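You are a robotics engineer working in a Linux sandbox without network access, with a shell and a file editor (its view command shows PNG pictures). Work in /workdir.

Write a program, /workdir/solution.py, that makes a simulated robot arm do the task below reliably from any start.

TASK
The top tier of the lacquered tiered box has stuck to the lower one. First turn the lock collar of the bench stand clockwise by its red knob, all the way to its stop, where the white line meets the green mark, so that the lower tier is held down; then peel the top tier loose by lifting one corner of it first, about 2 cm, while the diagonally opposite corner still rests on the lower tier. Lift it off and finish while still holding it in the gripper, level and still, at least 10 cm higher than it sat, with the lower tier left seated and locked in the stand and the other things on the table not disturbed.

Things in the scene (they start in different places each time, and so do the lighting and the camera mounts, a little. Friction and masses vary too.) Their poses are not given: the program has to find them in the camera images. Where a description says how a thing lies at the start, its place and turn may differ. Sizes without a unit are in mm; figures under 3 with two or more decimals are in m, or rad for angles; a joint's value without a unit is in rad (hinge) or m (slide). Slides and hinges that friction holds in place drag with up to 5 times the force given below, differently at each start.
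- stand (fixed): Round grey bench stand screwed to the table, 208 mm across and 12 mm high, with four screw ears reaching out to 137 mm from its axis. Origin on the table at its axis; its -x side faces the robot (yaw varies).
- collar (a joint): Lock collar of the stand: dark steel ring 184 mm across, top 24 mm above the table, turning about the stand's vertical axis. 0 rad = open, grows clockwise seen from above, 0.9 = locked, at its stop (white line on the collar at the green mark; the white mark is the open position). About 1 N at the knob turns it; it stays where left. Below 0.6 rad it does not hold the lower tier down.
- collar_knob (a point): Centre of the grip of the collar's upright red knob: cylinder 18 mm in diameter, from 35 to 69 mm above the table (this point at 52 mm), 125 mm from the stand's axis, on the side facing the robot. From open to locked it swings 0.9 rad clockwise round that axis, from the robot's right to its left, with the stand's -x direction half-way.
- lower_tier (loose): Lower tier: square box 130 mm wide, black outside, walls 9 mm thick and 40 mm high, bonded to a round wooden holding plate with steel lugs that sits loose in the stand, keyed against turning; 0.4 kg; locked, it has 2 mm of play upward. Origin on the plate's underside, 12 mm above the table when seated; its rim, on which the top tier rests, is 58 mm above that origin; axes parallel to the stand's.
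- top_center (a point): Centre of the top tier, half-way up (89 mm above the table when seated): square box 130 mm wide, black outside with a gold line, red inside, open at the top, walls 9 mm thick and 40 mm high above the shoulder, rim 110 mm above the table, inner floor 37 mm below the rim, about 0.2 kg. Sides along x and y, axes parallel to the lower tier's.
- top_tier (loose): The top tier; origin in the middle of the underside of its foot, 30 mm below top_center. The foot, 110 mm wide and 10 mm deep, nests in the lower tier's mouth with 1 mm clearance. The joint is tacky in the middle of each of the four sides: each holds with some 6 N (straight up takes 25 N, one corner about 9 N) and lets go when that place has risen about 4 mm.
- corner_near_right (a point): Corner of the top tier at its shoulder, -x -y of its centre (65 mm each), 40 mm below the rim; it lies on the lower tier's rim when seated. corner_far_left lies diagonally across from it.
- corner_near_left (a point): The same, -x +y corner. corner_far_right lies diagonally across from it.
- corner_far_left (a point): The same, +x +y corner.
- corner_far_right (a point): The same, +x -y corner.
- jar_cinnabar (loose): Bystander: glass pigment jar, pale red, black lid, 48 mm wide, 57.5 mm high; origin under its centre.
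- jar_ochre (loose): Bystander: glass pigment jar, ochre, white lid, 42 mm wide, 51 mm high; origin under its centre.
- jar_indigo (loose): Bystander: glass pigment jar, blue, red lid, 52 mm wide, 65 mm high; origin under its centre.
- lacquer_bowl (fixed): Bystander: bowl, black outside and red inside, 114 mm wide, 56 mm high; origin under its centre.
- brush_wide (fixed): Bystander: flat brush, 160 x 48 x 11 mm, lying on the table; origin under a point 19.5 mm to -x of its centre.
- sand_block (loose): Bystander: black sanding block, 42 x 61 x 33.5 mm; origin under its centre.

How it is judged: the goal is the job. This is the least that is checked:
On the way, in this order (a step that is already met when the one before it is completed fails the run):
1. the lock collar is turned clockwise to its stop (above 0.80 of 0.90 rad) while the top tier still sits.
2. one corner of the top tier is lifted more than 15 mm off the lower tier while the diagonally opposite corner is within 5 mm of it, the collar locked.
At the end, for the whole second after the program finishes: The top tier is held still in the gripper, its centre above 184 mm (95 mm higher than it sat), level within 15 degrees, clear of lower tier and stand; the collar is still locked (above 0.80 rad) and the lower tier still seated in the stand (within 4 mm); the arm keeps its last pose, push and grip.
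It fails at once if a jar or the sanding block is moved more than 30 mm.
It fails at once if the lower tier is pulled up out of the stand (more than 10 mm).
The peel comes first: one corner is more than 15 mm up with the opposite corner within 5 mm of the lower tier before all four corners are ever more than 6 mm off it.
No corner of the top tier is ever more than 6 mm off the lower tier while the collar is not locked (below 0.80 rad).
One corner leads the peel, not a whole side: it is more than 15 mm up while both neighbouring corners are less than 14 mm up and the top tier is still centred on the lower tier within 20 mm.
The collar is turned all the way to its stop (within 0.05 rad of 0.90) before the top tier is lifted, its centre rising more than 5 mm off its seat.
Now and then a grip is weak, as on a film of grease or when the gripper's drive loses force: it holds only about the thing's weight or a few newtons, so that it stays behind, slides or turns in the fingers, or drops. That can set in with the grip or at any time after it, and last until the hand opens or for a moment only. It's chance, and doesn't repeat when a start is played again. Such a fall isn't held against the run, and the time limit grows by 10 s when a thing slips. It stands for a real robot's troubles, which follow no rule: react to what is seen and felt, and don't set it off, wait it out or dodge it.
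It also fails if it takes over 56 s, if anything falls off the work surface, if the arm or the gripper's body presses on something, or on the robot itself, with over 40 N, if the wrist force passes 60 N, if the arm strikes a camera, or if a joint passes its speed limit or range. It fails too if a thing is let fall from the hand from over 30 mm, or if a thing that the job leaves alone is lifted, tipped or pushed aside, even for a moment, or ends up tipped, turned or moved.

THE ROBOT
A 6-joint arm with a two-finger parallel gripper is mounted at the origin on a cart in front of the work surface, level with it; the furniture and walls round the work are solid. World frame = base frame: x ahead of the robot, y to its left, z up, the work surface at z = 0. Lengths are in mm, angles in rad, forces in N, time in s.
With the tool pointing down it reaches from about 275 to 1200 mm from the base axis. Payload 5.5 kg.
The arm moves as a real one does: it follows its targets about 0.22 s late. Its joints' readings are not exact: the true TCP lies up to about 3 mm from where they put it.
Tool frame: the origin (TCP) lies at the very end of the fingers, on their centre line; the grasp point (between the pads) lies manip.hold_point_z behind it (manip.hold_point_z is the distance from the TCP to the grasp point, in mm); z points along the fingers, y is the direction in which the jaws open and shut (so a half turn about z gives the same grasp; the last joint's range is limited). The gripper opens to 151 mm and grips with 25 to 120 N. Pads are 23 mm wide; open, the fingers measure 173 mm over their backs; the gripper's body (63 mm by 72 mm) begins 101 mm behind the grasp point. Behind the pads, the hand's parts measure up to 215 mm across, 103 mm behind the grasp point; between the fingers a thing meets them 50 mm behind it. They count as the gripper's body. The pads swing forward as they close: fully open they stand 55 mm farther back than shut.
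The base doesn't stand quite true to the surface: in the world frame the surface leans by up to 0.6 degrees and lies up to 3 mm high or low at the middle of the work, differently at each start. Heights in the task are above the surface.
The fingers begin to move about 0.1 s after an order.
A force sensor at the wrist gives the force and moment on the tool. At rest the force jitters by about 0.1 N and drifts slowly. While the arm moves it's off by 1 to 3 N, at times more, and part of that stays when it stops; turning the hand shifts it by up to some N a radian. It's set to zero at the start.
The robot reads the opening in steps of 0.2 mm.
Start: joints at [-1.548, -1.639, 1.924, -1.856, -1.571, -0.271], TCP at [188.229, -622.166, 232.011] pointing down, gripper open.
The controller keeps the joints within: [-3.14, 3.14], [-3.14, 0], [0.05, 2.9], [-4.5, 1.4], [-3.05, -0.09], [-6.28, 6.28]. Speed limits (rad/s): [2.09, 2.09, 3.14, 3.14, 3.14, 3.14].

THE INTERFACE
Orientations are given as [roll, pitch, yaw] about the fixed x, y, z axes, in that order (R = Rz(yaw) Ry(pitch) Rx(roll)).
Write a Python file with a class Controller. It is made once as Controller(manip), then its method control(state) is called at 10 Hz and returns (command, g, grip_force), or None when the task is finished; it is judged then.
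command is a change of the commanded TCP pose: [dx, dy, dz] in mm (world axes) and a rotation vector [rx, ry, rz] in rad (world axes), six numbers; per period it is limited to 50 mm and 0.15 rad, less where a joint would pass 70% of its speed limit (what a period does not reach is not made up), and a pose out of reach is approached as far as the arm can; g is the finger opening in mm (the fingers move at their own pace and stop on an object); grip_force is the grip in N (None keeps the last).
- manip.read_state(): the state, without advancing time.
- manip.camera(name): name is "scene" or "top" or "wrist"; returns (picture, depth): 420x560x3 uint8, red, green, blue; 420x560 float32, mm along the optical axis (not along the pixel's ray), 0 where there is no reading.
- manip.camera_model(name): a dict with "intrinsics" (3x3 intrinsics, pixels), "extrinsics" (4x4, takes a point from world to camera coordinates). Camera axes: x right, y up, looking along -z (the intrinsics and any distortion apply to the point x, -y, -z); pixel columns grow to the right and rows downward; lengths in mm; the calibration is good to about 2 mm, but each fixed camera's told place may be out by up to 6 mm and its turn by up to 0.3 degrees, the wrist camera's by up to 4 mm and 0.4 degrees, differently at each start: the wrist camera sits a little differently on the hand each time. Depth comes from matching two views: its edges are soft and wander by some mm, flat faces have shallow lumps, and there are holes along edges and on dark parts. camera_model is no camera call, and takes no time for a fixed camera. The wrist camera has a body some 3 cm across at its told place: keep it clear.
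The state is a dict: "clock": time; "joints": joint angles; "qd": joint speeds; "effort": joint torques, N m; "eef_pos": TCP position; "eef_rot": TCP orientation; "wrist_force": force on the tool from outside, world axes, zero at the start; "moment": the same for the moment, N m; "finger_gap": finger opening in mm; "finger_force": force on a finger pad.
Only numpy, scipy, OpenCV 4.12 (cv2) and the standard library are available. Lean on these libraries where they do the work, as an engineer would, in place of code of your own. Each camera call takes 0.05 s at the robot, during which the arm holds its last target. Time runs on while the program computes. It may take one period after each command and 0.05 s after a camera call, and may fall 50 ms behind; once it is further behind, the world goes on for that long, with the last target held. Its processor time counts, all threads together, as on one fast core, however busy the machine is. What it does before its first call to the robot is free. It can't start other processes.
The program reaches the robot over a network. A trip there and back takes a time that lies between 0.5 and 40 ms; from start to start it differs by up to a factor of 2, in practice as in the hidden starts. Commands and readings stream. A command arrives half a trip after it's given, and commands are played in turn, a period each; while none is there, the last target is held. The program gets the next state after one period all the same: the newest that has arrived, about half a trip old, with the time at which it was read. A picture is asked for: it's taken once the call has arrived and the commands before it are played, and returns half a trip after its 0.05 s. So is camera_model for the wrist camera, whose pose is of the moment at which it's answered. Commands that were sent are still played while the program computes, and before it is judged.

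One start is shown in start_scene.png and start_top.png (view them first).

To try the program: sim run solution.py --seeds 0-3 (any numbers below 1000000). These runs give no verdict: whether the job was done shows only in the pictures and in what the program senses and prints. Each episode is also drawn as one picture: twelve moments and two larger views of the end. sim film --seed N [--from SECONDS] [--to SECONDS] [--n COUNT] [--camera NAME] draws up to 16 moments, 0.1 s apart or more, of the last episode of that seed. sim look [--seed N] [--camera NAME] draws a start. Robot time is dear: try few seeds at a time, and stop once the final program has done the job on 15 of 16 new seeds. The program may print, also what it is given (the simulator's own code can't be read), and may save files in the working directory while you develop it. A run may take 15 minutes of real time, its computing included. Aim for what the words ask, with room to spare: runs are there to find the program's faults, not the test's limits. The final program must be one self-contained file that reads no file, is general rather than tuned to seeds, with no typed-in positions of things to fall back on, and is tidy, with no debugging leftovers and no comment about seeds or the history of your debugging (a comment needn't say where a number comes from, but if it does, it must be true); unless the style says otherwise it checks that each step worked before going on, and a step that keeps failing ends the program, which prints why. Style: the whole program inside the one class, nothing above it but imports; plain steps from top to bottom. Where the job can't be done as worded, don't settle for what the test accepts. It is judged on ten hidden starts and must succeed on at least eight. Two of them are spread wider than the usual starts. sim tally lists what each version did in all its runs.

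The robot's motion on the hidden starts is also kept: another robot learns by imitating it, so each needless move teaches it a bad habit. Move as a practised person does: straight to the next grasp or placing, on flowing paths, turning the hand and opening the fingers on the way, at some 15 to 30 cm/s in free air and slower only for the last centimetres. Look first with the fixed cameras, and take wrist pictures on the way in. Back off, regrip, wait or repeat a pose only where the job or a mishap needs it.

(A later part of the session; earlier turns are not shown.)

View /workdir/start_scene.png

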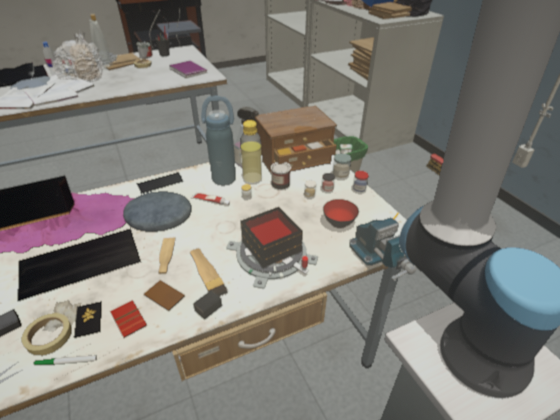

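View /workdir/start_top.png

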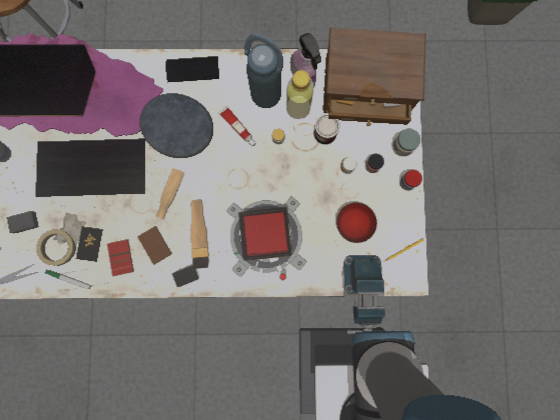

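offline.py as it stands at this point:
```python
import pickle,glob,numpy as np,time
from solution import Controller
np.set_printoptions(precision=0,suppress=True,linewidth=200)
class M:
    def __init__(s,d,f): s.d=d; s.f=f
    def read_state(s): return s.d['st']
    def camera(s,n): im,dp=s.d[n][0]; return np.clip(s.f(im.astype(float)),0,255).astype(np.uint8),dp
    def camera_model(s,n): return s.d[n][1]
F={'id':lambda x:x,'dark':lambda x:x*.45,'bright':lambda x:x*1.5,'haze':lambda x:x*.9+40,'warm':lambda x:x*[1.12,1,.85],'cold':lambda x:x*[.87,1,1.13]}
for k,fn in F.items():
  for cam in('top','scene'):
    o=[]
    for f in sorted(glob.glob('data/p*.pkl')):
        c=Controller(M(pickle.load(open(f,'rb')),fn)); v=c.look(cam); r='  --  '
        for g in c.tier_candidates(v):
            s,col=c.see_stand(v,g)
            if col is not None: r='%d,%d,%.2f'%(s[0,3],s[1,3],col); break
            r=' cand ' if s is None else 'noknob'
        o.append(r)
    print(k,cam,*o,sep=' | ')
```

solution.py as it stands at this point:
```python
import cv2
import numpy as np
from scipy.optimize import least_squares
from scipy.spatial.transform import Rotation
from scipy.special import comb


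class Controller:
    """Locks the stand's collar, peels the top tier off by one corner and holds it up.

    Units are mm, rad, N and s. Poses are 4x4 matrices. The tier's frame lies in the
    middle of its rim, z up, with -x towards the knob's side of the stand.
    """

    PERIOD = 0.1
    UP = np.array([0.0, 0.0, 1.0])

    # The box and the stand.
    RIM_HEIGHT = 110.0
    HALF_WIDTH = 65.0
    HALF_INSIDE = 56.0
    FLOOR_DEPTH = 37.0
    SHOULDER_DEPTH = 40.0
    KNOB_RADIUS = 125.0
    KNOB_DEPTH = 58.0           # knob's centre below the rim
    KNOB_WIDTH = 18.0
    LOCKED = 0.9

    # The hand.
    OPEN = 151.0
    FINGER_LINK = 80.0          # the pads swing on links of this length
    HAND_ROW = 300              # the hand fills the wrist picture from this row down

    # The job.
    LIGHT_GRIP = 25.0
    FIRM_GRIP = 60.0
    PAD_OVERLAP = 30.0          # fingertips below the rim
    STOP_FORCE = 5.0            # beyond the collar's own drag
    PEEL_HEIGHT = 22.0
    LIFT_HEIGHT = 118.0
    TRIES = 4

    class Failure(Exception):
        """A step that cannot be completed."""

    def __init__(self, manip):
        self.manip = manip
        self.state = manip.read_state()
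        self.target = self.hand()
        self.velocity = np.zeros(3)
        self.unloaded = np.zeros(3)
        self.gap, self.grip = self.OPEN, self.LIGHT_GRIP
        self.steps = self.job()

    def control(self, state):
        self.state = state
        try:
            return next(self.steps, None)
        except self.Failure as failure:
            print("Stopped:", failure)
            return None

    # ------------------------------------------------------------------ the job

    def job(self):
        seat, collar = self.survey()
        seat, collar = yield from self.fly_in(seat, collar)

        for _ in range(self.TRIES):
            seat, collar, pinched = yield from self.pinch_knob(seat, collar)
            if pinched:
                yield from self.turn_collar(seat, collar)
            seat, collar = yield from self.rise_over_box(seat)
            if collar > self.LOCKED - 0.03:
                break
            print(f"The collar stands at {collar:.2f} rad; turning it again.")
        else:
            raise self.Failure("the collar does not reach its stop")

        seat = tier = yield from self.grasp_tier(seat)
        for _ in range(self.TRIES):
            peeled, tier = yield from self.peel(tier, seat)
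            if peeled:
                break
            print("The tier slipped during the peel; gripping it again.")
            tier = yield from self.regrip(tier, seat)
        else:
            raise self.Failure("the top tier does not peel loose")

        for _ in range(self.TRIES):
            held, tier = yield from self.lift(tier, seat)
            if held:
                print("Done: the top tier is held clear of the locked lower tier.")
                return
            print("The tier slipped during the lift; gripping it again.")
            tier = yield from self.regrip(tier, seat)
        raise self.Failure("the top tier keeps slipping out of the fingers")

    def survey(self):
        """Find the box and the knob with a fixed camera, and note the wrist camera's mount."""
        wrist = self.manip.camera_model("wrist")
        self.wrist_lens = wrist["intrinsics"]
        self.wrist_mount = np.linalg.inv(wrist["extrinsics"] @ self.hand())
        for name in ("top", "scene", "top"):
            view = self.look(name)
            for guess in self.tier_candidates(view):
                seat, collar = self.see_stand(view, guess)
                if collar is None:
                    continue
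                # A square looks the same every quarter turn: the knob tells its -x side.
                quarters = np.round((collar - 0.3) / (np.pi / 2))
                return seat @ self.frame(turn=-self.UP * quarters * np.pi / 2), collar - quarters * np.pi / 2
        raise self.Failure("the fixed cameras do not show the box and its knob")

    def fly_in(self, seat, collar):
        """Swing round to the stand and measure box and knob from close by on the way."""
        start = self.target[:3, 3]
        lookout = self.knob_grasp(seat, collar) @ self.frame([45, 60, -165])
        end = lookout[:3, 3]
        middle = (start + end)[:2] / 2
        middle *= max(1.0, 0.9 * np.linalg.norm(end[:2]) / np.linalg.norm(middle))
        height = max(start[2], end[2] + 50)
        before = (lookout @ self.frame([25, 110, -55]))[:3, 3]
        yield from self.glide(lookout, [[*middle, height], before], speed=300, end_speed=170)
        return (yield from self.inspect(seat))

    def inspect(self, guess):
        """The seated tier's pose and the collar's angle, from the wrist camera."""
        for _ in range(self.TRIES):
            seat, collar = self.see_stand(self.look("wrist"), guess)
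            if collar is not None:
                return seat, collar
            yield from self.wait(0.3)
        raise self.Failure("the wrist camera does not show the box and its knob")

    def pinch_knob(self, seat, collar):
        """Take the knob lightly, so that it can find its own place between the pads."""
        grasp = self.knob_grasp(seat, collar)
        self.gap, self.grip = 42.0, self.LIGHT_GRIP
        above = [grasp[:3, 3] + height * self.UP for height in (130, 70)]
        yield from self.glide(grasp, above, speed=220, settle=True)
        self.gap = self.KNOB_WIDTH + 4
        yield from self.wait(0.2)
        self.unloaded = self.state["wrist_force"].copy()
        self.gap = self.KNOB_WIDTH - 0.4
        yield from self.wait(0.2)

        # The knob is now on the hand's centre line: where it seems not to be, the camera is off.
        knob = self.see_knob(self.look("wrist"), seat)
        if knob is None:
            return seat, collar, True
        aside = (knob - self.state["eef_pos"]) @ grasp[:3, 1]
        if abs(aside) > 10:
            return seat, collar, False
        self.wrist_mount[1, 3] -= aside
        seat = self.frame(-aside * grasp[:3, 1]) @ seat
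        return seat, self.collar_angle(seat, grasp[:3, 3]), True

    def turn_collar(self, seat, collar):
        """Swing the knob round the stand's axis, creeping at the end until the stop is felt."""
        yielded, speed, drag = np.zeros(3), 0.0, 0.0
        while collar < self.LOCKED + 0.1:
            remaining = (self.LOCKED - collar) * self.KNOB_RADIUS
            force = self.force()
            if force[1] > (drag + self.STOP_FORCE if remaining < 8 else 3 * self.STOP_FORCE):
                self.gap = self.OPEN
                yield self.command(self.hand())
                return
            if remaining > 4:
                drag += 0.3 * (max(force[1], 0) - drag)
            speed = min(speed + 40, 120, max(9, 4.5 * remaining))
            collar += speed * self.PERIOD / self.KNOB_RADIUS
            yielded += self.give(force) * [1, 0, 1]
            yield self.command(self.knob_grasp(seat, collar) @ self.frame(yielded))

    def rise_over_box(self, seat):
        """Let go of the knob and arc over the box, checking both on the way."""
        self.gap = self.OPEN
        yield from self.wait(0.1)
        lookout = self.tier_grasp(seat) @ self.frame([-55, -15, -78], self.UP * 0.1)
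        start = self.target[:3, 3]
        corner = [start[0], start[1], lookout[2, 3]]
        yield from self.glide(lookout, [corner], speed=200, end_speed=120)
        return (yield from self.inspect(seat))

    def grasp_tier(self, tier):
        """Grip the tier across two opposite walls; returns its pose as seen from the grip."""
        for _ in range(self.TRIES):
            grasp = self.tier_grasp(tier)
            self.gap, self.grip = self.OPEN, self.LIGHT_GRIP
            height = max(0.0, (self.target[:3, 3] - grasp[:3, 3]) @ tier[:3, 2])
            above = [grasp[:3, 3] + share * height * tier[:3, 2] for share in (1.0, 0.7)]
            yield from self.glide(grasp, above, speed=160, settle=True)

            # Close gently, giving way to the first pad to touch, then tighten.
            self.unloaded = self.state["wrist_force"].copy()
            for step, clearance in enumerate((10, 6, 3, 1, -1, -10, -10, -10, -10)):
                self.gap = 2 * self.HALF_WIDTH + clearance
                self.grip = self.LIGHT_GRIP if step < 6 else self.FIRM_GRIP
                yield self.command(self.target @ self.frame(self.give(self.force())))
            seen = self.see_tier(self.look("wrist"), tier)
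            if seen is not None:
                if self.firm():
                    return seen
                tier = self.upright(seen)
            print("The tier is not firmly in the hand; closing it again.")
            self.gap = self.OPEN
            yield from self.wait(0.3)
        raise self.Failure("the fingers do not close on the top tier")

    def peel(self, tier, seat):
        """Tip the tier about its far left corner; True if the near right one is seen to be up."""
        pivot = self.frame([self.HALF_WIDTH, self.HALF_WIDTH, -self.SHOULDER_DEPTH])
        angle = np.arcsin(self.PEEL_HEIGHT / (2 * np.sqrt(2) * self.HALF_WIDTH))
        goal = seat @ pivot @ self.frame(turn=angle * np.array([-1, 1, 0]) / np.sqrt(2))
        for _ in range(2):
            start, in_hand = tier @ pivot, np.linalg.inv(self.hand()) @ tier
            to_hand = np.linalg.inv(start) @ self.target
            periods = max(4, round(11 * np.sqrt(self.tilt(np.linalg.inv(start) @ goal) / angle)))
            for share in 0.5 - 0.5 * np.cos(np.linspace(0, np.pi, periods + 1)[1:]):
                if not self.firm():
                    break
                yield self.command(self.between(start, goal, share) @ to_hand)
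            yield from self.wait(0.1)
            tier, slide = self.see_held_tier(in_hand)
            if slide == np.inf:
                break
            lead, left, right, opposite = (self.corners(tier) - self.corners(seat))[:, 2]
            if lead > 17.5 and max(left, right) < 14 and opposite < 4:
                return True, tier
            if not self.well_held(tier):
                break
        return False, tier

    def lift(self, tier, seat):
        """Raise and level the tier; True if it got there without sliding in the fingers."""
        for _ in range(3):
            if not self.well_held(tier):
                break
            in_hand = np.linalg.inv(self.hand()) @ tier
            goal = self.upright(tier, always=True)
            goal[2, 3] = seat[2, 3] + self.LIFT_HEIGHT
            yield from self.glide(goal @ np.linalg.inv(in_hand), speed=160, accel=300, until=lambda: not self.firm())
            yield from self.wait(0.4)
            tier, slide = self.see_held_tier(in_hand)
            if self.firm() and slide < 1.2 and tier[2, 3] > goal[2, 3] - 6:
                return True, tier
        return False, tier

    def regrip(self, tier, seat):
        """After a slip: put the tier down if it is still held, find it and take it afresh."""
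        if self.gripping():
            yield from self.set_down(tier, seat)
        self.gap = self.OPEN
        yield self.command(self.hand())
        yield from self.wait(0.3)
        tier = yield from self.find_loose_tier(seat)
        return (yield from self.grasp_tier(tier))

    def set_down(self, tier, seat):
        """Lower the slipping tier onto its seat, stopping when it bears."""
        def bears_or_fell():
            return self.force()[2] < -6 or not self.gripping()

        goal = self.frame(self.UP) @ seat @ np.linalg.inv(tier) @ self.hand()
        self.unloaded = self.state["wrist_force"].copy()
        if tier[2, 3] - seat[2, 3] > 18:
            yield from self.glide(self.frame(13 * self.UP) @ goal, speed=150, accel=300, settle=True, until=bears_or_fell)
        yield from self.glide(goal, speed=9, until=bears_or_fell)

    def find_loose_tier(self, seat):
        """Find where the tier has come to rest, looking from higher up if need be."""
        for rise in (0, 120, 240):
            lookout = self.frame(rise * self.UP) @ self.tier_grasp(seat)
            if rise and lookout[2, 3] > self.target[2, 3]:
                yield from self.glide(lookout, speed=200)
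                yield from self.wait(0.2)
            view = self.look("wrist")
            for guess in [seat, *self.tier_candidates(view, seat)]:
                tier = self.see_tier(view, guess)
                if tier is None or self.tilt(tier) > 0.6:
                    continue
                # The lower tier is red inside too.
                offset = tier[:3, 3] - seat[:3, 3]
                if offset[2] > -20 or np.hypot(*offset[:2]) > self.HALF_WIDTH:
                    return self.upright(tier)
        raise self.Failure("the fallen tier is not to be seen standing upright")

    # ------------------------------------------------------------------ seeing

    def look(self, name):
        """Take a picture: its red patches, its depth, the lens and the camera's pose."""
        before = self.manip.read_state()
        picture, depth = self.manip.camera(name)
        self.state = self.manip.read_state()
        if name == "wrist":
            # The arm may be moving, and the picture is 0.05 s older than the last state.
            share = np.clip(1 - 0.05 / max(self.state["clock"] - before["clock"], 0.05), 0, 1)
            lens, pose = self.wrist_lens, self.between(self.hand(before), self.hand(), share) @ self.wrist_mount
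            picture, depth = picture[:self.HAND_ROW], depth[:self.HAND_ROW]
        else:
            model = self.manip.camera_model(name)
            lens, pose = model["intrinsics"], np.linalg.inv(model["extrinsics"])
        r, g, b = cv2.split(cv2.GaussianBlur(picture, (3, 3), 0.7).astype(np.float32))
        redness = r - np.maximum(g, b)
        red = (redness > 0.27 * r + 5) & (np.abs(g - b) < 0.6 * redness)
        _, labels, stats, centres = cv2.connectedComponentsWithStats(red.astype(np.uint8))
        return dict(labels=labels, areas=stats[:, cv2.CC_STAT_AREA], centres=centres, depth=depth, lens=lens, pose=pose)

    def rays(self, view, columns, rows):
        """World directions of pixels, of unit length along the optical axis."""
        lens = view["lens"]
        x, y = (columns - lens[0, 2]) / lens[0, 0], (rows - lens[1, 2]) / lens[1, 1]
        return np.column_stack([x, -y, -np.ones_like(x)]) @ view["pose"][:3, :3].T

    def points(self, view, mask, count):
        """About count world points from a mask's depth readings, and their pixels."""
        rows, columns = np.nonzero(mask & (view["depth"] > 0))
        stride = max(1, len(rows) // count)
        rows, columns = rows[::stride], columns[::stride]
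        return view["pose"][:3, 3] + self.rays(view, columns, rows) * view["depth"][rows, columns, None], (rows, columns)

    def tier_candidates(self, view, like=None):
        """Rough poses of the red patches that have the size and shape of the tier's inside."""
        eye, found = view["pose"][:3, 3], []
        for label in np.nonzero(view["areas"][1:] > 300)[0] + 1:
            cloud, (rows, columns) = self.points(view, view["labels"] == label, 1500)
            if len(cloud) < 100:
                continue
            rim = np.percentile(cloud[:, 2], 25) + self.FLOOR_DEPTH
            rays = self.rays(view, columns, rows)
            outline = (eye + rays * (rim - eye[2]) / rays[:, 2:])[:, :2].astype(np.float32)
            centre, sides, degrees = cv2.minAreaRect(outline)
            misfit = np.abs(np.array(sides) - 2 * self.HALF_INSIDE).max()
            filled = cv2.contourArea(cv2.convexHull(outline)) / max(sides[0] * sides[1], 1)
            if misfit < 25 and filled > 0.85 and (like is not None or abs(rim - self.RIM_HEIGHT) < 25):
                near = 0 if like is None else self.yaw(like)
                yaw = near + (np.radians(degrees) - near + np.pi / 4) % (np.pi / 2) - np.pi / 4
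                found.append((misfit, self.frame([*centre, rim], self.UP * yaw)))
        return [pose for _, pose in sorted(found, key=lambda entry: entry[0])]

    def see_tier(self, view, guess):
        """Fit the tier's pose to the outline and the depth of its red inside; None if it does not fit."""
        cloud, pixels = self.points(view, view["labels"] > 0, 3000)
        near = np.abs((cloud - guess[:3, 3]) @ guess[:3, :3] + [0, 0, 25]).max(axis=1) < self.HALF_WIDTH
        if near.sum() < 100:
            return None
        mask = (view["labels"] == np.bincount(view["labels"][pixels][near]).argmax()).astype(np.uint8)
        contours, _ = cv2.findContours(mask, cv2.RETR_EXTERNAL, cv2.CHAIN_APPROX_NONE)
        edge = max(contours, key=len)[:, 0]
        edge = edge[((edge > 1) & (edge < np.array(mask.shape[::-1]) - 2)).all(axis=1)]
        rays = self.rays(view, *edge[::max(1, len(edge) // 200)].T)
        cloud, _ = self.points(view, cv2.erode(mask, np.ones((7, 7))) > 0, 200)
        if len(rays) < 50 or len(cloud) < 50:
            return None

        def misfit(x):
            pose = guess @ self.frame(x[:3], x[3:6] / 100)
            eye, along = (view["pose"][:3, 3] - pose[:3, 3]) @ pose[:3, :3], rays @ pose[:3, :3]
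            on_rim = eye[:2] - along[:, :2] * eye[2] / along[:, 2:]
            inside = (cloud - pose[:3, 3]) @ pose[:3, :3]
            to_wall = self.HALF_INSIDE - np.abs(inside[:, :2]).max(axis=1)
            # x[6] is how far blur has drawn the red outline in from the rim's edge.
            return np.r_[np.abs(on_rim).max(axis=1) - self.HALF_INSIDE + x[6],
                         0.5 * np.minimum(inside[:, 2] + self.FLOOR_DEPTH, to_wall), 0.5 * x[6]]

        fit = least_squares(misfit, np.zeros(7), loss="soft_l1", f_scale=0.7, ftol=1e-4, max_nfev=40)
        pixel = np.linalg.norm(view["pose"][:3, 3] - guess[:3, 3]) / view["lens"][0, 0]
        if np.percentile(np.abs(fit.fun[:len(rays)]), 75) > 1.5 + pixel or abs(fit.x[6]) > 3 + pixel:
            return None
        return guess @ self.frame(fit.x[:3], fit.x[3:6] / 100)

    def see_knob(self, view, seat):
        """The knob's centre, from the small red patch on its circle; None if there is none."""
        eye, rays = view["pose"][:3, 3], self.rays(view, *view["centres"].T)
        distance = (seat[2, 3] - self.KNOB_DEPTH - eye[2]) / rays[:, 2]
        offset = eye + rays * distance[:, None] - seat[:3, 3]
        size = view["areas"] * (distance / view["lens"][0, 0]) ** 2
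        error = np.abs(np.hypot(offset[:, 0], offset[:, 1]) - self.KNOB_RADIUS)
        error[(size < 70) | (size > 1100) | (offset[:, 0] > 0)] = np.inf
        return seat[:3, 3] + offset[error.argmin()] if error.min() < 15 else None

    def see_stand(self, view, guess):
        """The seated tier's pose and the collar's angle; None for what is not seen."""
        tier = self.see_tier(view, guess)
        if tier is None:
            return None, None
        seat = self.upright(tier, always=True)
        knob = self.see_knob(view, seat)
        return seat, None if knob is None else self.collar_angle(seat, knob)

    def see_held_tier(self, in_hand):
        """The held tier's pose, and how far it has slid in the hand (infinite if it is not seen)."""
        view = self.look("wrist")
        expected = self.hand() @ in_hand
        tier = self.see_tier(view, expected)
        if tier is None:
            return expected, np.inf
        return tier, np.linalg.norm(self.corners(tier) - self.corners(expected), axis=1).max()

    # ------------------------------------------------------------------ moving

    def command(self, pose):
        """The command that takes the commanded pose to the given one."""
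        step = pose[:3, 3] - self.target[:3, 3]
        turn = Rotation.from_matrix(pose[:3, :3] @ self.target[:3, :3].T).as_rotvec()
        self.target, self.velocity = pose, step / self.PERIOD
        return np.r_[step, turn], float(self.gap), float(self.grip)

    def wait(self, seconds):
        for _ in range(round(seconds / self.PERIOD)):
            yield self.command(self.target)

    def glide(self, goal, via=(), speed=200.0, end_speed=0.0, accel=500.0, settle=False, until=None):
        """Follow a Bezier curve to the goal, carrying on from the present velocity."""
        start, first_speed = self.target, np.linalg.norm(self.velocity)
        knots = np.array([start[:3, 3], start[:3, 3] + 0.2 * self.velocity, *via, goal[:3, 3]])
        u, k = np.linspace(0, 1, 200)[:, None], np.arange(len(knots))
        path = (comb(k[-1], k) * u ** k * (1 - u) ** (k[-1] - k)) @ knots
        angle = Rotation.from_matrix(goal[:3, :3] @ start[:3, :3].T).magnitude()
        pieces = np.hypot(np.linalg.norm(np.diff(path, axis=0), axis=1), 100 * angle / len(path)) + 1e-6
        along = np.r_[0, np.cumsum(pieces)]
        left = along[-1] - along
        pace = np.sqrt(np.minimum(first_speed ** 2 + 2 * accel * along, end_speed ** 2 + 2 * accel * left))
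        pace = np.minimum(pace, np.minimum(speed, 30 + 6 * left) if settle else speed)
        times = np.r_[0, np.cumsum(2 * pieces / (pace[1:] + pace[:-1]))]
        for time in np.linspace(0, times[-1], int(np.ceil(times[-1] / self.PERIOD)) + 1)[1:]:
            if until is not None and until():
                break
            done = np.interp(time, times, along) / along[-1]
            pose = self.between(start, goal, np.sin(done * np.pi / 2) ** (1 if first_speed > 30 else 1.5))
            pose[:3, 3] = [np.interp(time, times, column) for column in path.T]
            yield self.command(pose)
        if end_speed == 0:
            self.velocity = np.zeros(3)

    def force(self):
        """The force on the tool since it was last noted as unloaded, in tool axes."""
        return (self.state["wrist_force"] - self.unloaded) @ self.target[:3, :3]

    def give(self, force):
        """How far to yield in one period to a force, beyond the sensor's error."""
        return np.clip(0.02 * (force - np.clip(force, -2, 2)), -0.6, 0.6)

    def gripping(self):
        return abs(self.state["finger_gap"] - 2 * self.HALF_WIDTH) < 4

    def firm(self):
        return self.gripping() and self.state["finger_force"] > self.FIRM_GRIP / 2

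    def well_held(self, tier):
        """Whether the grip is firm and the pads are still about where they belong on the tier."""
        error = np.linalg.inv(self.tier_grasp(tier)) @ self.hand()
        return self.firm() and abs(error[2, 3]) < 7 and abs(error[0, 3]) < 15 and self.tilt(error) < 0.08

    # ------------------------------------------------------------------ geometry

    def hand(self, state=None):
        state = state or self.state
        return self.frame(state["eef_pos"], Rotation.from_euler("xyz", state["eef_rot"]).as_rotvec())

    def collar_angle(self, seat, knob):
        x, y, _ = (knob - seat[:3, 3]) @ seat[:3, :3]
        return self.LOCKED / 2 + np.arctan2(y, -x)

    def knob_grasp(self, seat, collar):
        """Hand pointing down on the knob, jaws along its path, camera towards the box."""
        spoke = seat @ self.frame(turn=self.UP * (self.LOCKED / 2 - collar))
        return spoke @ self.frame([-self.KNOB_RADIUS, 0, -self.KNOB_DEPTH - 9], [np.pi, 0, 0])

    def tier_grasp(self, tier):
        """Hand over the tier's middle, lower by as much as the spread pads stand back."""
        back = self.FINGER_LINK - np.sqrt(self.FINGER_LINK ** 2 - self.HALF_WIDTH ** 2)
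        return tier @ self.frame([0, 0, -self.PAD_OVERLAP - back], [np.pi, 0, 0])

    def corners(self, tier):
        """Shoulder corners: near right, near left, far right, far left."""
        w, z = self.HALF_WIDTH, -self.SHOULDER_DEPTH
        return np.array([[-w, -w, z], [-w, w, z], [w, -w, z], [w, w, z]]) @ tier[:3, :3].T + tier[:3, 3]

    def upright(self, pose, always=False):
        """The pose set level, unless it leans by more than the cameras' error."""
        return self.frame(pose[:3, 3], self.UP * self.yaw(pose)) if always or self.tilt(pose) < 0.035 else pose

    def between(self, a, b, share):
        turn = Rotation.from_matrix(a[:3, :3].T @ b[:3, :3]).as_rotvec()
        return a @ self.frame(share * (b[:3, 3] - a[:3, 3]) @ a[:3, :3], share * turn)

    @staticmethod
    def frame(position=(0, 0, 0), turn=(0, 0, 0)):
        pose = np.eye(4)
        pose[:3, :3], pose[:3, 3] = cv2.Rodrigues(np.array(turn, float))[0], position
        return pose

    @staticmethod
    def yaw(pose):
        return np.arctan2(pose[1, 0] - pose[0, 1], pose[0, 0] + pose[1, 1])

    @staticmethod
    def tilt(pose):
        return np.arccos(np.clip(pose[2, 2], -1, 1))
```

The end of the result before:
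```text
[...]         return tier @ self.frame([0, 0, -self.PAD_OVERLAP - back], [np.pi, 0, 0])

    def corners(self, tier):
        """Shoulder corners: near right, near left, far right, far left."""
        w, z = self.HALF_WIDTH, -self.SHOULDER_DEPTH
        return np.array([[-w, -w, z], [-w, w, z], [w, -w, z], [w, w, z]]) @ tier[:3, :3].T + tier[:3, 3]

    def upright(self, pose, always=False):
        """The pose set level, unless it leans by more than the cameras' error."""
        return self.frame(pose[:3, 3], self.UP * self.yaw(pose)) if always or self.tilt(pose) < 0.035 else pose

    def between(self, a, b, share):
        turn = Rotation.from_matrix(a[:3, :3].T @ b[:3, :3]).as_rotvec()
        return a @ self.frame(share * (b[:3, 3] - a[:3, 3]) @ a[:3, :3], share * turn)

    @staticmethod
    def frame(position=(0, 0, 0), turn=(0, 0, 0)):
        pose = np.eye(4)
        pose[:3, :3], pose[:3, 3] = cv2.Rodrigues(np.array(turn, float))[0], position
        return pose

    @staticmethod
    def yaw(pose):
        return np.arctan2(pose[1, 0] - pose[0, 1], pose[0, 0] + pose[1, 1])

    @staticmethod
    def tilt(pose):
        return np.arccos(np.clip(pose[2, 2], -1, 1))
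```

```bash
cd /workdir; cat > e4.py <<'E'
exec(open('ed.py').read())
rep('4.5 * remaining)','4.5 * (remaining - 1.5))')
rep('''                self.gap = self.OPEN
                yield self.command(self.hand())
                return
''','''                self.gap = self.OPEN
                yield self.command(self.hand() @ self.frame([0, 1, 0]))     # take the push off the stop
                return
''')
rep('''    def gripping(self):
        return abs(self.state["finger_gap"] - 2 * self.HALF_WIDTH) < 4

    def firm(self):
        return self.gripping() and self.state["finger_force"] > self.FIRM_GRIP / 2
''','''    def gripping(self):
        """Whether the tier still keeps the closed fingers apart."""
        return self.state["finger_gap"] > 2 * self.HALF_WIDTH - 4

    def firm(self):
        """Whether the pads lie flat on the tier and press as hard as they should."""
        flat = abs(self.state["finger_gap"] - 2 * self.HALF_WIDTH) < 4
        return flat and self.state["finger_force"] > self.FIRM_GRIP / 2
''')
rep('arc over the box, checking both on the way.','arc over the box, measuring box and collar on the way.')
rep('''            if collar > self.LOCKED - 0.03:
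''','''            if collar > self.LOCKED - 0.03:
                print(f"Collar locked at {collar:.3f} rad.")
''')
rep('''opposite < 4:
''','''opposite < 4:
                print(f"Peeled: corner {lead:.0f} mm up, neighbours {left:.0f} and {right:.0f}, opposite {opposite:.1f}.")
''')
rep('''print("Done: the top tier is held clear of the locked lower tier.")''','''print(f"Done: held {tier[2, 3] - seat[2, 3]:.0f} mm up, {np.degrees(self.tilt(tier)):.1f} degrees off level.")''')
rep('''        lookout = self.knob_grasp(seat, collar) @''','''        # From above and to the right of the knob, the wrist camera has knob and box in view.
        lookout = self.knob_grasp(seat, collar) @''')
rep('''        """Follow a Bezier curve to the goal, carrying on from the present velocity."""''','''        """Follow a Bezier curve to the goal, carrying on from the present velocity.

        settle slows the last centimetres; until is a test that ends the move early.
        """''')
rep('''        self.unloaded = np.zeros(3)
''','''        self.unloaded = np.zeros(3)
        self.wrist_lens = self.wrist_mount = None
''')
open('solution.py','w').write(s)
E
python3 e4.py; sim run solution.py --seeds 100-107 | grep -v drawn
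```

```text
seed 100: ran (15.75 s)
  peaks (forces smoothed over 0.04 s; joint_speed as a share of its limit): {'wrist_N': 26.15, 'joint_speed': 0.37}
  printed:
    Collar locked at 0.908 rad.
    Peeled: corner 20 mm up, neighbours 10 and 10, opposite -0.6.
    Done: held 118 mm up, 0.0 degrees off level.
seed 101: ran (14.77 s)
  peaks (forces smoothed over 0.04 s; joint_speed as a share of its limit): {'wrist_N': 23.81, 'joint_speed': 0.38}
  printed:
    Collar locked at 0.895 rad.
    Peeled: corner 20 mm up, neighbours 10 and 9, opposite -0.4.
    Done: held 118 mm up, 0.2 degrees off level.
seed 102: ran (14.77 s)
  peaks (forces smoothed over 0.04 s; joint_speed as a share of its limit): {'wrist_N': 25.25, 'joint_speed': 0.38}
  printed:
    Collar locked at 0.902 rad.
    Peeled: corner 20 mm up, neighbours 10 and 9, opposite -0.5.
    Done: held 118 mm up, 0.3 degrees off level.
seed 103: ran (6.46 s)
  peaks (forces smoothed over 0.04 s; joint_speed as a share of its limit): {'wrist_N': 1.7, 'joint_speed': 0.33}
  printed:
    Stopped: the wrist camera does not show the box and its knob
seed 104: ran (17.5 s)
  peaks (forces smoothed over 0.04 s; joint_speed as a share of its limit): {'wrist_N': 22.07, 'joint_speed': 0.36}
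  printed:
    Collar locked at 0.898 rad.
    The tier slipped during the peel; gripping it again.
    Peeled: corner 21 mm up, neighbours 10 and 10, opposite -0.9.
    Done: held 118 mm up, 0.4 degrees off level.
seed 105: ran (18.81 s)
  peaks (forces smoothed over 0.04 s; joint_speed as a share of its limit): {'wrist_N': 24.82, 'joint_speed': 0.37}
  printed:
    Collar locked at 0.899 rad.
    The tier slipped during the peel; gripping it again.
    Peeled: corner 20 mm up, neighbours 9 and 10, opposite -0.2.
    Done: held 118 mm up, 0.7 degrees off level.
seed 106: ran (14.97 s)
  peaks (forces smoothed over 0.04 s; joint_speed as a share of its limit): {'wrist_N': 25.77, 'joint_speed': 0.36}
  printed:
    Collar locked at 0.896 rad.
    Peeled: corner 20 mm up, neighbours 9 and 10, opposite -0.3.
    Done: held 118 mm up, 0.3 degrees off level.
seed 107: ran (16.25 s)
  peaks (forces smoothed over 0.04 s; joint_speed as a share of its limit): {'wrist_N': 19.6, 'joint_speed': 0.38}
  printed:
    Collar locked at 0.899 rad.
    The tier is not firmly in the hand; closing it again.
    Peeled: corner 20 mm up, neighbours 10 and 10, opposite -0.4.
    Done: held 118 mm up, 0.3 degrees off level.
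8 run
```

```bash
cd /workdir; cat solution.py dev_tail.py > dev.py; cat >> dev.py <<'E'
    def look(s,n):
        v=Base.look(s,n); s.views.append((n,v,s.state,s.manip.camera(n)[0])); return v
E
sim run dev.py --seeds 103-103; python3 -c "
import pickle,glob,cv2,numpy as np
log,views=pickle.load(open(sorted(glob.glob('data/r*.pkl'))[-1],'rb'))
o=[]
for n,v,st,im in (views[0],views[-1]):
    m=np.zeros_like(im); m[:v['labels'].shape[0]][v['labels']>0]=255; o.append(np.hstack([im[:,:,::-1],m]))
cv2.imwrite('v.png',cv2.resize(np.vstack(o),None,fx=1.5,fy=1.5))"
```

View /workdir/v.png

```text
seed 103: ran (6.79 s)
  peaks (forces smoothed over 0.04 s; joint_speed as a share of its limit): {'wrist_N': 1.7, 'joint_speed': 0.33}
  printed:
    0.1 stand ([505.4, 334.7, 114.9], np.float64(0.289)) 0.143
    3.8 stand None None
    4.2 stand None None
    4.7 stand None None
    5.1 stand None None
    Stopped: the wrist camera does not show the box and its knob
    LOG 1799218041_1782
seed 103 drawn, picture: /workdir/pics/film_36_103.png
1 run
```

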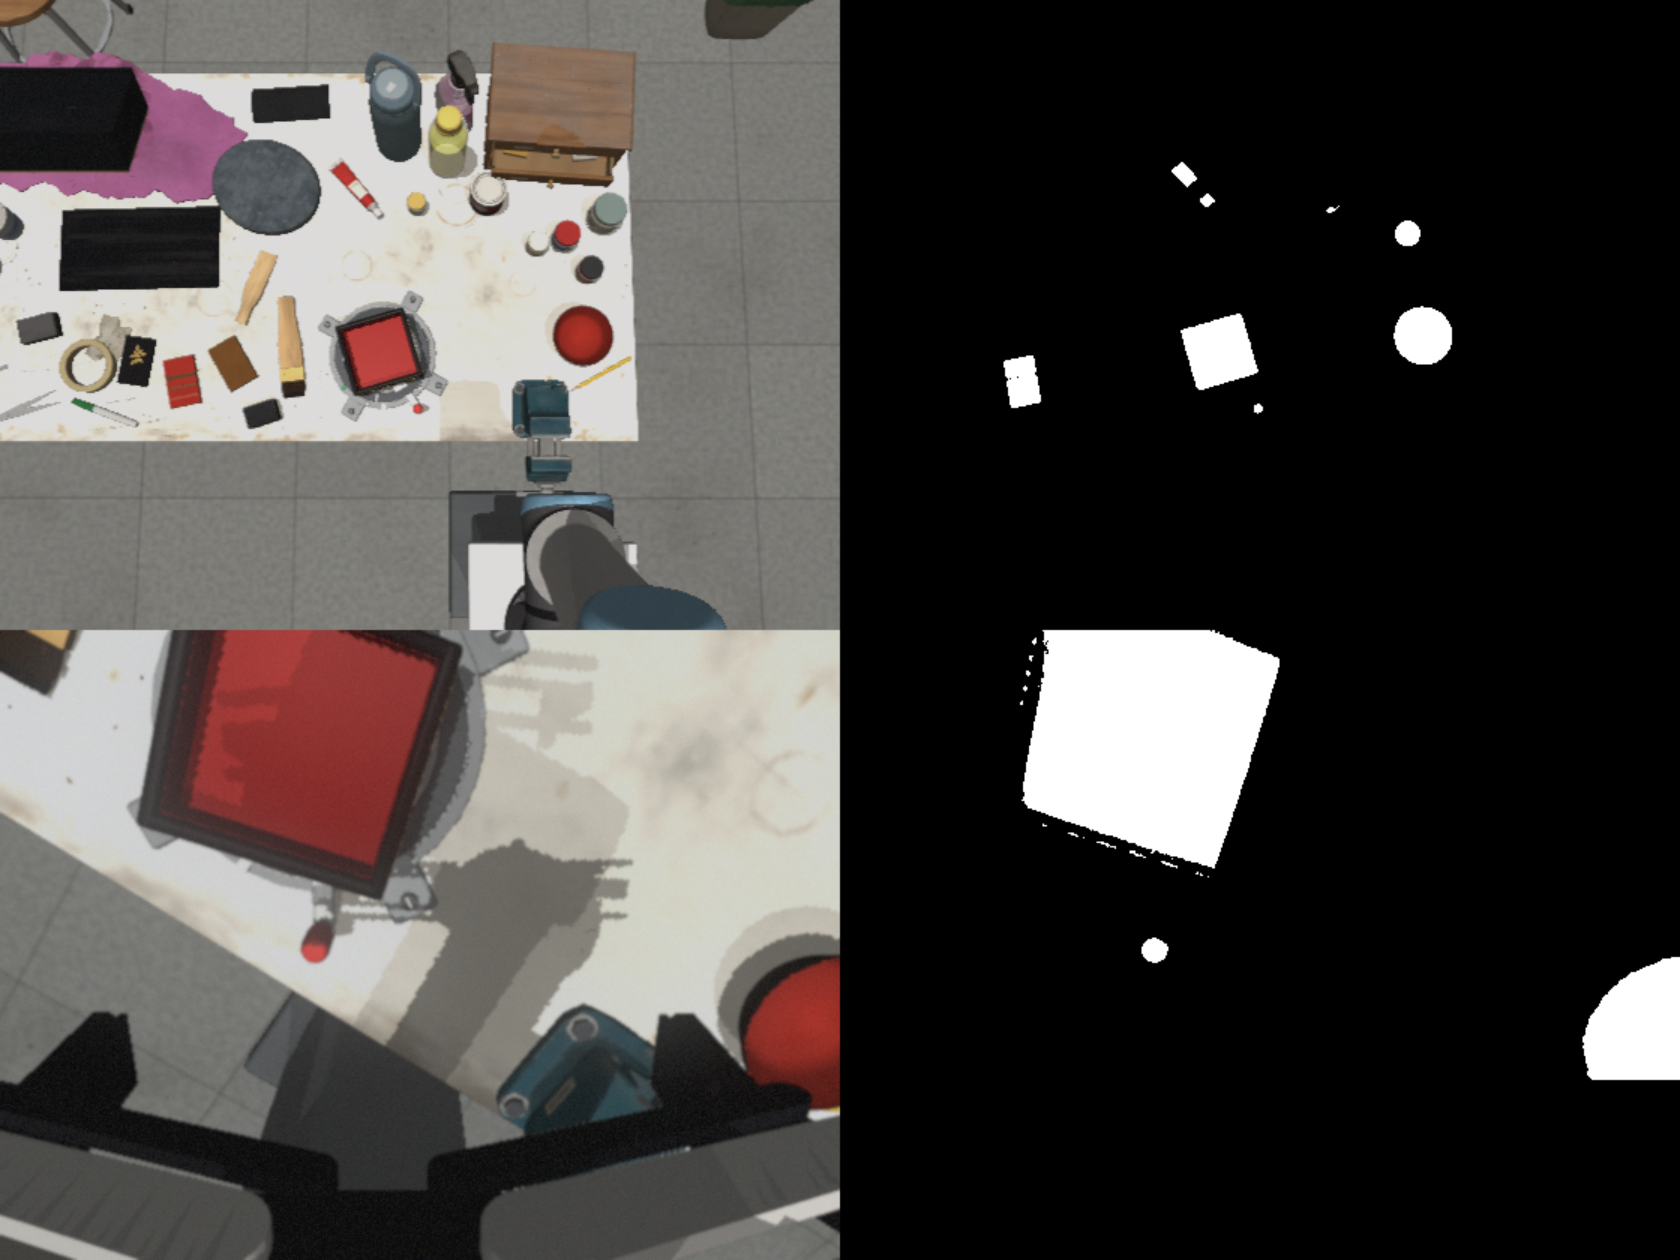

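```bash
cd /workdir; python3 -c "
import pickle,glob,cv2,numpy as np
np.set_printoptions(linewidth=220)
log,views=pickle.load(open(sorted(glob.glob('data/r*.pkl'))[-1],'rb'))
im=cv2.GaussianBlur(views[-1][3],(3,3),.7)
print(im[90,92:136].T); print(im[130:170,190].T); print(im[80,270:295].T);print(im[185:225,212].T)
print(np.percentile(im.min(2),[.5,2,10]),np.percentile(im[:300].min(2),[.5,2,10]), np.percentile(im[:200].min(2),[.5,2,10]))
l,p=pickle.load(open('data/e1.pkl','rb'))
for k in(1,-1):
  im=cv2.GaussianBlur(p[k][1][0],(3,3),.7); print(im[250,115:165].T if k<0 else im[100,205:235].T);print(np.percentile(im.min(2),[.5,2,10]))
"
```

```text
[[207 207 208 205 193 159 110  75  64  64  66  68  71  70  67  64  61  58  58  59  63  67  66  65  64  64  64  63  63  63  65  66  72  83  89  92  92  93 101 117 134 146 151 151]
 [207 208 208 206 194 159 109  73  62  61  63  65  67  66  64  60  58  55  53  52  52  52  51  51  50  49  49  48  48  48  48  46  44  46  47  48  47  45  47  50  54  55  56  56]
 [209 209 209 207 194 159 109  74  62  61  63  65  67  65  63  61  58  55  54  51  50  51  51  50  49  49  49  48  48  48  48  45  44  46  46  46  46  45  46  50  52  54  55  54]]
[[131 131 130 130 130 129 124 113  93  76  67  66  66  66  66  67  69  70  65  58  56  58  62  65  66  65  63  61  60  61  70  92 123 147 156 156 154 154 155 159]
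 [ 51  51  50  50  50  51  50  48  46  45  44  45  44  44  45  46  48  47  47  48  49  51  55  58  60  60  58  55  55  56  66  89 122 148 157 157 156 155 156 160]
 [ 49  49  49  50  50  49  48  48  46  44  44  45  44  44  44  45  47  47  47  47  48  51  54  58  60  60  58  55  55  57  66  90 122 147 156 157 155 155 156 160]]
[[136 127 111  89  69  55  53  55  56  55  54  51  48  48  49  54  62  72  79  78  74  68  61  59  60]
 [ 50  46  43  39  35  33  36  40  43  43  41  39  37  37  38  42  52  64  72  74  70  64  57  54  56]
 [ 47  44  39  36  34  31  36  41  43  43  41  39  37  37  37  40  48  59  68  72  70  63  57  54  54]]
[[200 201 201 201 201 198 188 167 135 106  93  89  89  89  90  89  88  87  88  91  95 101 110 122 140 163 185 198 202 203 203 203 203 202 197 188 185 194 205 209]
 [198 201 202 202 200 197 188 166 133 101  79  69  66  66  66  66  66  66  66  67  66  67  69  70  73  77  82  84  85  84  82  82  82  81  84  99 136 178 202 209]
 [197 199 199 199 199 195 186 165 132 100  78  68  65  65  66  65  64  65  65  65  65  65  67  69  71  75  79  80  80  80  79  79  78  78  80  97 135 178 203 208]]
[13. 14. 24.] [16. 27. 44.] [32. 39. 46.]
[[ 77  65  47  33  29  33  34  34  31  28  25  22  19  19  25  36  47  54  56  57  58  57  57  67  85 102 113 121 129 132]
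 [ 77  66  47  31  26  30  30  31  28  25  21  19  15  12  12  12  14  16  18  18  17  16  14  19  28  35  39  42  45  47]
 [ 79  67  47  31  26  30  31  31  30  26  20  19  16  13  13  13  14  17  17  17  17  16  15  19  26  33  38  41  42  45]]
[13. 14. 17.]
[[239 239 239 239 239 238 233 207 147  81  40  31  32  35  38  42  47  48  48  47  43  39  35  30  24  22  19  17  25  40  55  66  69  70  71  70  69  69  69  69  69  69  70  70  69  70  72  75  76  77]
 [236 236 235 235 235 234 229 202 142  77  38  27  28  31  35  40  44  46  46  45  41  36  32  27  21  20  19  15  17  18  18  19  17  20  24  22  19  19  18  18  18  18  19  19  17  18  20  23  20  19]
 [228 228 228 228 228 227 220 192 134  73  37  29  30  32  34  39  45  46  47  46  42  36  31  27  22  19  17  16  17  18  16  16  16  20  22  20  18  17  16  17  16  18  18  16  15  17  20  21  17  17]]
[15. 16. 19.]
```

```bash
cd /workdir; cp $(ls data/r*.pkl | tail -1) data/hazy.pkl; cat > e5.py <<'E'
exec(open('ed.py').read())
rep('''    # The job.
''','''    # Share of a pixel's red that must exceed its green and blue: in haze, shaded walls are barely red.
    REDNESS_LEVELS = (0.28, 0.17, 0.09)

    # The job.
''')
rep('''        red = (redness > 0.27 * r + 5) & (np.abs(g - b) < 0.6 * redness)
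        _, labels, stats, centres = cv2.connectedComponentsWithStats(red.astype(np.uint8))
        return dict(labels=labels, areas=stats[:, cv2.CC_STAT_AREA], centres=centres, depth=depth, lens=lens, pose=pose)
''','''        not_brown = np.abs(g - b) < 0.6 * redness
        patches = []
        for level in self.REDNESS_LEVELS:
            red = not_brown & (redness > level * r + 4)
            _, labels, stats, centres = cv2.connectedComponentsWithStats(red.astype(np.uint8))
            patches.append(dict(labels=labels, areas=stats[:, cv2.CC_STAT_AREA], centres=centres))
        return dict(patches=patches, depth=depth, lens=lens, pose=pose)
''')
rep('its red patches, its depth','its red patches at each level, its depth')
rep('''        eye, found = view["pose"][:3, 3], []
        for label in np.nonzero(view["areas"][1:] > 300)[0] + 1:
            cloud, (rows, columns) = self.points(view, view["labels"] == label, 1500)
''','''        eye, patches, found = view["pose"][:3, 3], view["patches"][0], []
        for label in np.nonzero(patches["areas"][1:] > 300)[0] + 1:
            cloud, (rows, columns) = self.points(view, patches["labels"] == label, 1500)
''')
rep('''        """Fit the tier's pose to the outline and the depth of its red inside; None if it does not fit."""
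        cloud, pixels = self.points(view, view["labels"] > 0, 3000)
''','''        """The tier's pose, at the level of redness that shows its shape best; None if none does."""
        pixel = np.linalg.norm(view["pose"][:3, 3] - guess[:3, 3]) / view["lens"][0, 0]
        best, least = None, 1.5 + pixel
        for patches in view["patches"]:
            pose, error = self.fit_tier(view, patches["labels"], guess)
            if error < least:
                best, least = pose, error
            if least < 0.6 * pixel:
                break
        return best

    def fit_tier(self, view, labels, guess):
        """Fit a pose to the outline and the depth of the tier's red inside; with the outline's error."""
        cloud, pixels = self.points(view, labels > 0, 3000)
''')
rep('''< 100:
            return None
        mask = (view["labels"] == np.bincount(view["labels"][pixels][near])''','''< 100:
            return None, np.inf
        mask = (labels == np.bincount(labels[pixels][near])''')
rep('''len(cloud) < 50:
            return None
''','''len(cloud) < 50:
            return None, np.inf
''')
a=s.index('        pixel = np.linalg.norm(view["pose"][:3, 3] - guess[:3, 3]) / view["lens"][0, 0]\n        if np.perc'); b=s.index('    def see_knob')
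s=s[:a]+'''        error = np.percentile(np.abs(fit.fun[:len(rays)]), 75) + max(0.0, abs(fit.x[6]) - 2.5)
        return guess @ self.frame(fit.x[:3], fit.x[3:6] / 100), error

'''+s[b:]
fn('see_knob','''
    def see_knob(self, view, seat):
        """The knob's centre, from the small red patch on its circle; None if there is none."""
        eye = view["pose"][:3, 3]
        for patches in view["patches"]:
            rays = self.rays(view, *patches["centres"].T)
            distance = (seat[2, 3] - self.KNOB_DEPTH - eye[2]) / rays[:, 2]
            offset = eye + rays * distance[:, None] - seat[:3, 3]
            size = patches["areas"] * (distance / view["lens"][0, 0]) ** 2
            error = np.abs(np.hypot(offset[:, 0], offset[:, 1]) - self.KNOB_RADIUS)
            error[(size < 70) | (size > 1100) | (offset[:, 0] > 0)] = np.inf
            if error.min() < 15:
                return seat[:3, 3] + offset[error.argmin()]
        return None
''')
open('solution.py','w').write(s)
E
python3 e5.py; python3 offline.py; cat > off2.py <<'E'
import pickle,numpy as np,time
from solution import Controller
np.set_printoptions(precision=1,suppress=True,linewidth=200)
class M:
    def read_state(s): return s.st
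    def camera(s,n): return s.im,s.dp
def test(tag,im,dp,lens,pose,st,guess):
    m=M(); m.st,m.im,m.dp=st,im,dp; c=Controller(m); c.wrist_lens=lens; c.wrist_mount=np.linalg.inv(c.hand())@pose
    t=time.process_time(); v=c.look('wrist'); s,col=c.see_stand(v,guess); t=time.process_time()-t
    print(tag,None if s is None else (s[:3,3],round(float(c.yaw(s)),3)),col and round(col,3),'%dms'%(t*1e3),[round(float(c.fit_tier(v,p['labels'],guess)[1]),2) for p in v['patches']])
C=Controller
log,views=pickle.load(open('data/hazy.pkl','rb')); n,v,st,im=views[-1]
test('hazy',im,np.vstack([v['depth'],np.zeros((120,560),np.float32)]),v['lens'],v['pose'],st,C.frame([505.4,334.7,114.9],[0,0,.289]))
l,p=pickle.load(open('data/e1.pkl','rb'))
for k in(1,2,-1):
  tag,(im,dp),m,st,_=p[k]
  for g,h in((1,0),(.5,0),(.8,40),(.5,45),(.35,45),(.3,70)):
    test('%s %s %s'%(tag,g,h),np.clip(im*g+h+np.random.randn(*im.shape)*2,0,255).astype(np.uint8),dp,m['intrinsics'],np.linalg.inv(m['extrinsics']),st,C.frame([512,297,110],[0,0,-.39]))
E
OMP_NUM_THREADS=1 OPENBLAS_NUM_THREADS=1 python3 off2.py
```

```text
id | top | 511,297,0.25 | 523,267,0.18 | 488,255,0.11 | 589,266,0.22 | 587,174,0.27 | 627,229,0.20 | 496,311,0.03 | 573,327,0.10
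id | scene | 502,294,0.24 | 510,275,0.14 | 486,264,0.08 | 595,260,0.15 | 588,178,0.22 |   --   | 502,320,-0.06 | 562,332,0.03
dark | top | 511,296,0.25 | 523,267,0.18 | 488,255,0.12 | 589,266,0.22 | 587,174,0.26 | 626,229,0.20 | 495,310,0.03 | 573,327,0.09
dark | scene | 501,294,0.25 | 510,275,0.15 | 486,265,0.08 | 595,260,0.16 | 588,178,0.23 |   --   | 502,320,-0.06 |   --  
bright | top | 511,297,0.25 | 523,267,0.18 | 488,255,0.11 | 589,265,0.22 | 587,174,0.26 | 627,229,0.20 | 496,311,0.03 | 573,327,0.10
bright | scene | 502,294,0.24 | 510,276,0.13 | 486,264,0.08 | 595,260,0.16 | 588,178,0.22 |   --   | 502,319,-0.04 | 562,332,0.02
haze | top | 511,296,0.25 | 523,266,0.18 | 488,255,0.12 | 589,266,0.21 | 587,174,0.26 | 626,229,0.20 | 496,311,0.03 | 572,327,0.10
haze | scene |   --   | 510,275,0.14 | 486,265,0.07 | 595,260,0.16 | 588,178,0.22 | 629,235,0.11 |   --   |   --  
warm | top | 511,297,0.25 | 523,267,0.17 | 488,255,0.12 | 589,265,0.22 | 587,174,0.26 | 626,229,0.20 | 496,311,0.03 | 573,327,0.10
warm | scene | 502,294,0.24 | 510,275,0.14 | 486,264,0.08 | 595,260,0.16 | 588,178,0.23 |   --   | 502,320,-0.07 | 562,332,0.03
cold | top | 511,297,0.25 | 523,267,0.18 | 488,255,0.12 | 589,265,0.21 | 587,174,0.26 | 627,229,0.20 | 496,311,0.03 | 573,327,0.10
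cold | scene |   --   | 510,275,0.14 | 486,264,0.09 | 595,260,0.16 | 588,178,0.20 |   --   |   --   |   --  
hazy (array([508.9, 321.6, 107.6]), 0.279) 0.18 52ms [2.84, 1.23, 2.16]
still 1 0 (array([506.2, 297.9, 113.4]), -0.395) 0.246 17ms [0.36, 0.34, 0.32]
still 0.5 0 (array([506.3, 297.9, 113.6]), -0.396) 0.244 18ms [0.42, 0.39, 0.38]
still 0.8 40 (array([506.3, 297.9, 113.6]), -0.396) 0.245 23ms [0.74, 0.42, 0.35]
still 0.5 45 (array([506.3, 297.9, 113.5]), -0.396) 0.243 39ms [12.43, 0.68, 0.4]
still 0.35 45 (array([506.4, 297.9, 113.6]), -0.396) 0.239 45ms [15.75, 8.45, 0.52]
still 0.3 70 None None 27ms [inf, 13.36, 9.73]
g151 1 0 (array([507.5, 297.8, 113.8]), -0.394) None 20ms [0.27, 0.26, 0.35]
g151 0.5 0 (array([507.5, 297.8, 113.7]), -0.394) None 26ms [0.42, 0.31, 0.3]
g151 0.8 40 (array([507.7, 297.7, 113.7]), -0.393) None 18ms [0.32, 0.41, 0.27]
g151 0.5 45 (array([507.8, 297.7, 113.8]), -0.393) None 32ms [21.72, 0.31, 0.4]
g151 0.35 45 (array([507.7, 297.7, 113.8]), -0.394) None 40ms [22.56, 3.64, 0.28]
g151 0.3 70 (array([508. , 297.7, 113.9]), -0.393) None 33ms [inf, 22.68, 0.65]
low 1 0 (array([508.3, 296.8, 113.9]), -0.396) None 21ms [0.19, 0.2, 0.24]
low 0.5 0 (array([508.3, 296.8, 113.7]), -0.397) None 16ms [0.22, 0.19, 0.2]
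low 0.8 40 (array([508.3, 296.9, 113.9]), -0.397) None 16ms [0.19, 0.22, 0.18]
low 0.5 45 (array([508.4, 296.9, 113.7]), -0.397) None 29ms [8.5, 0.22, 0.22]
low 0.35 45 (array([508.4, 296.9, 113.8]), -0.397) None 44ms [11.69, 0.59, 0.27]
low 0.3 70 (array([508.5, 296.8, 113.9]), -0.397) None 36ms [inf, 11.4, 0.29]
```

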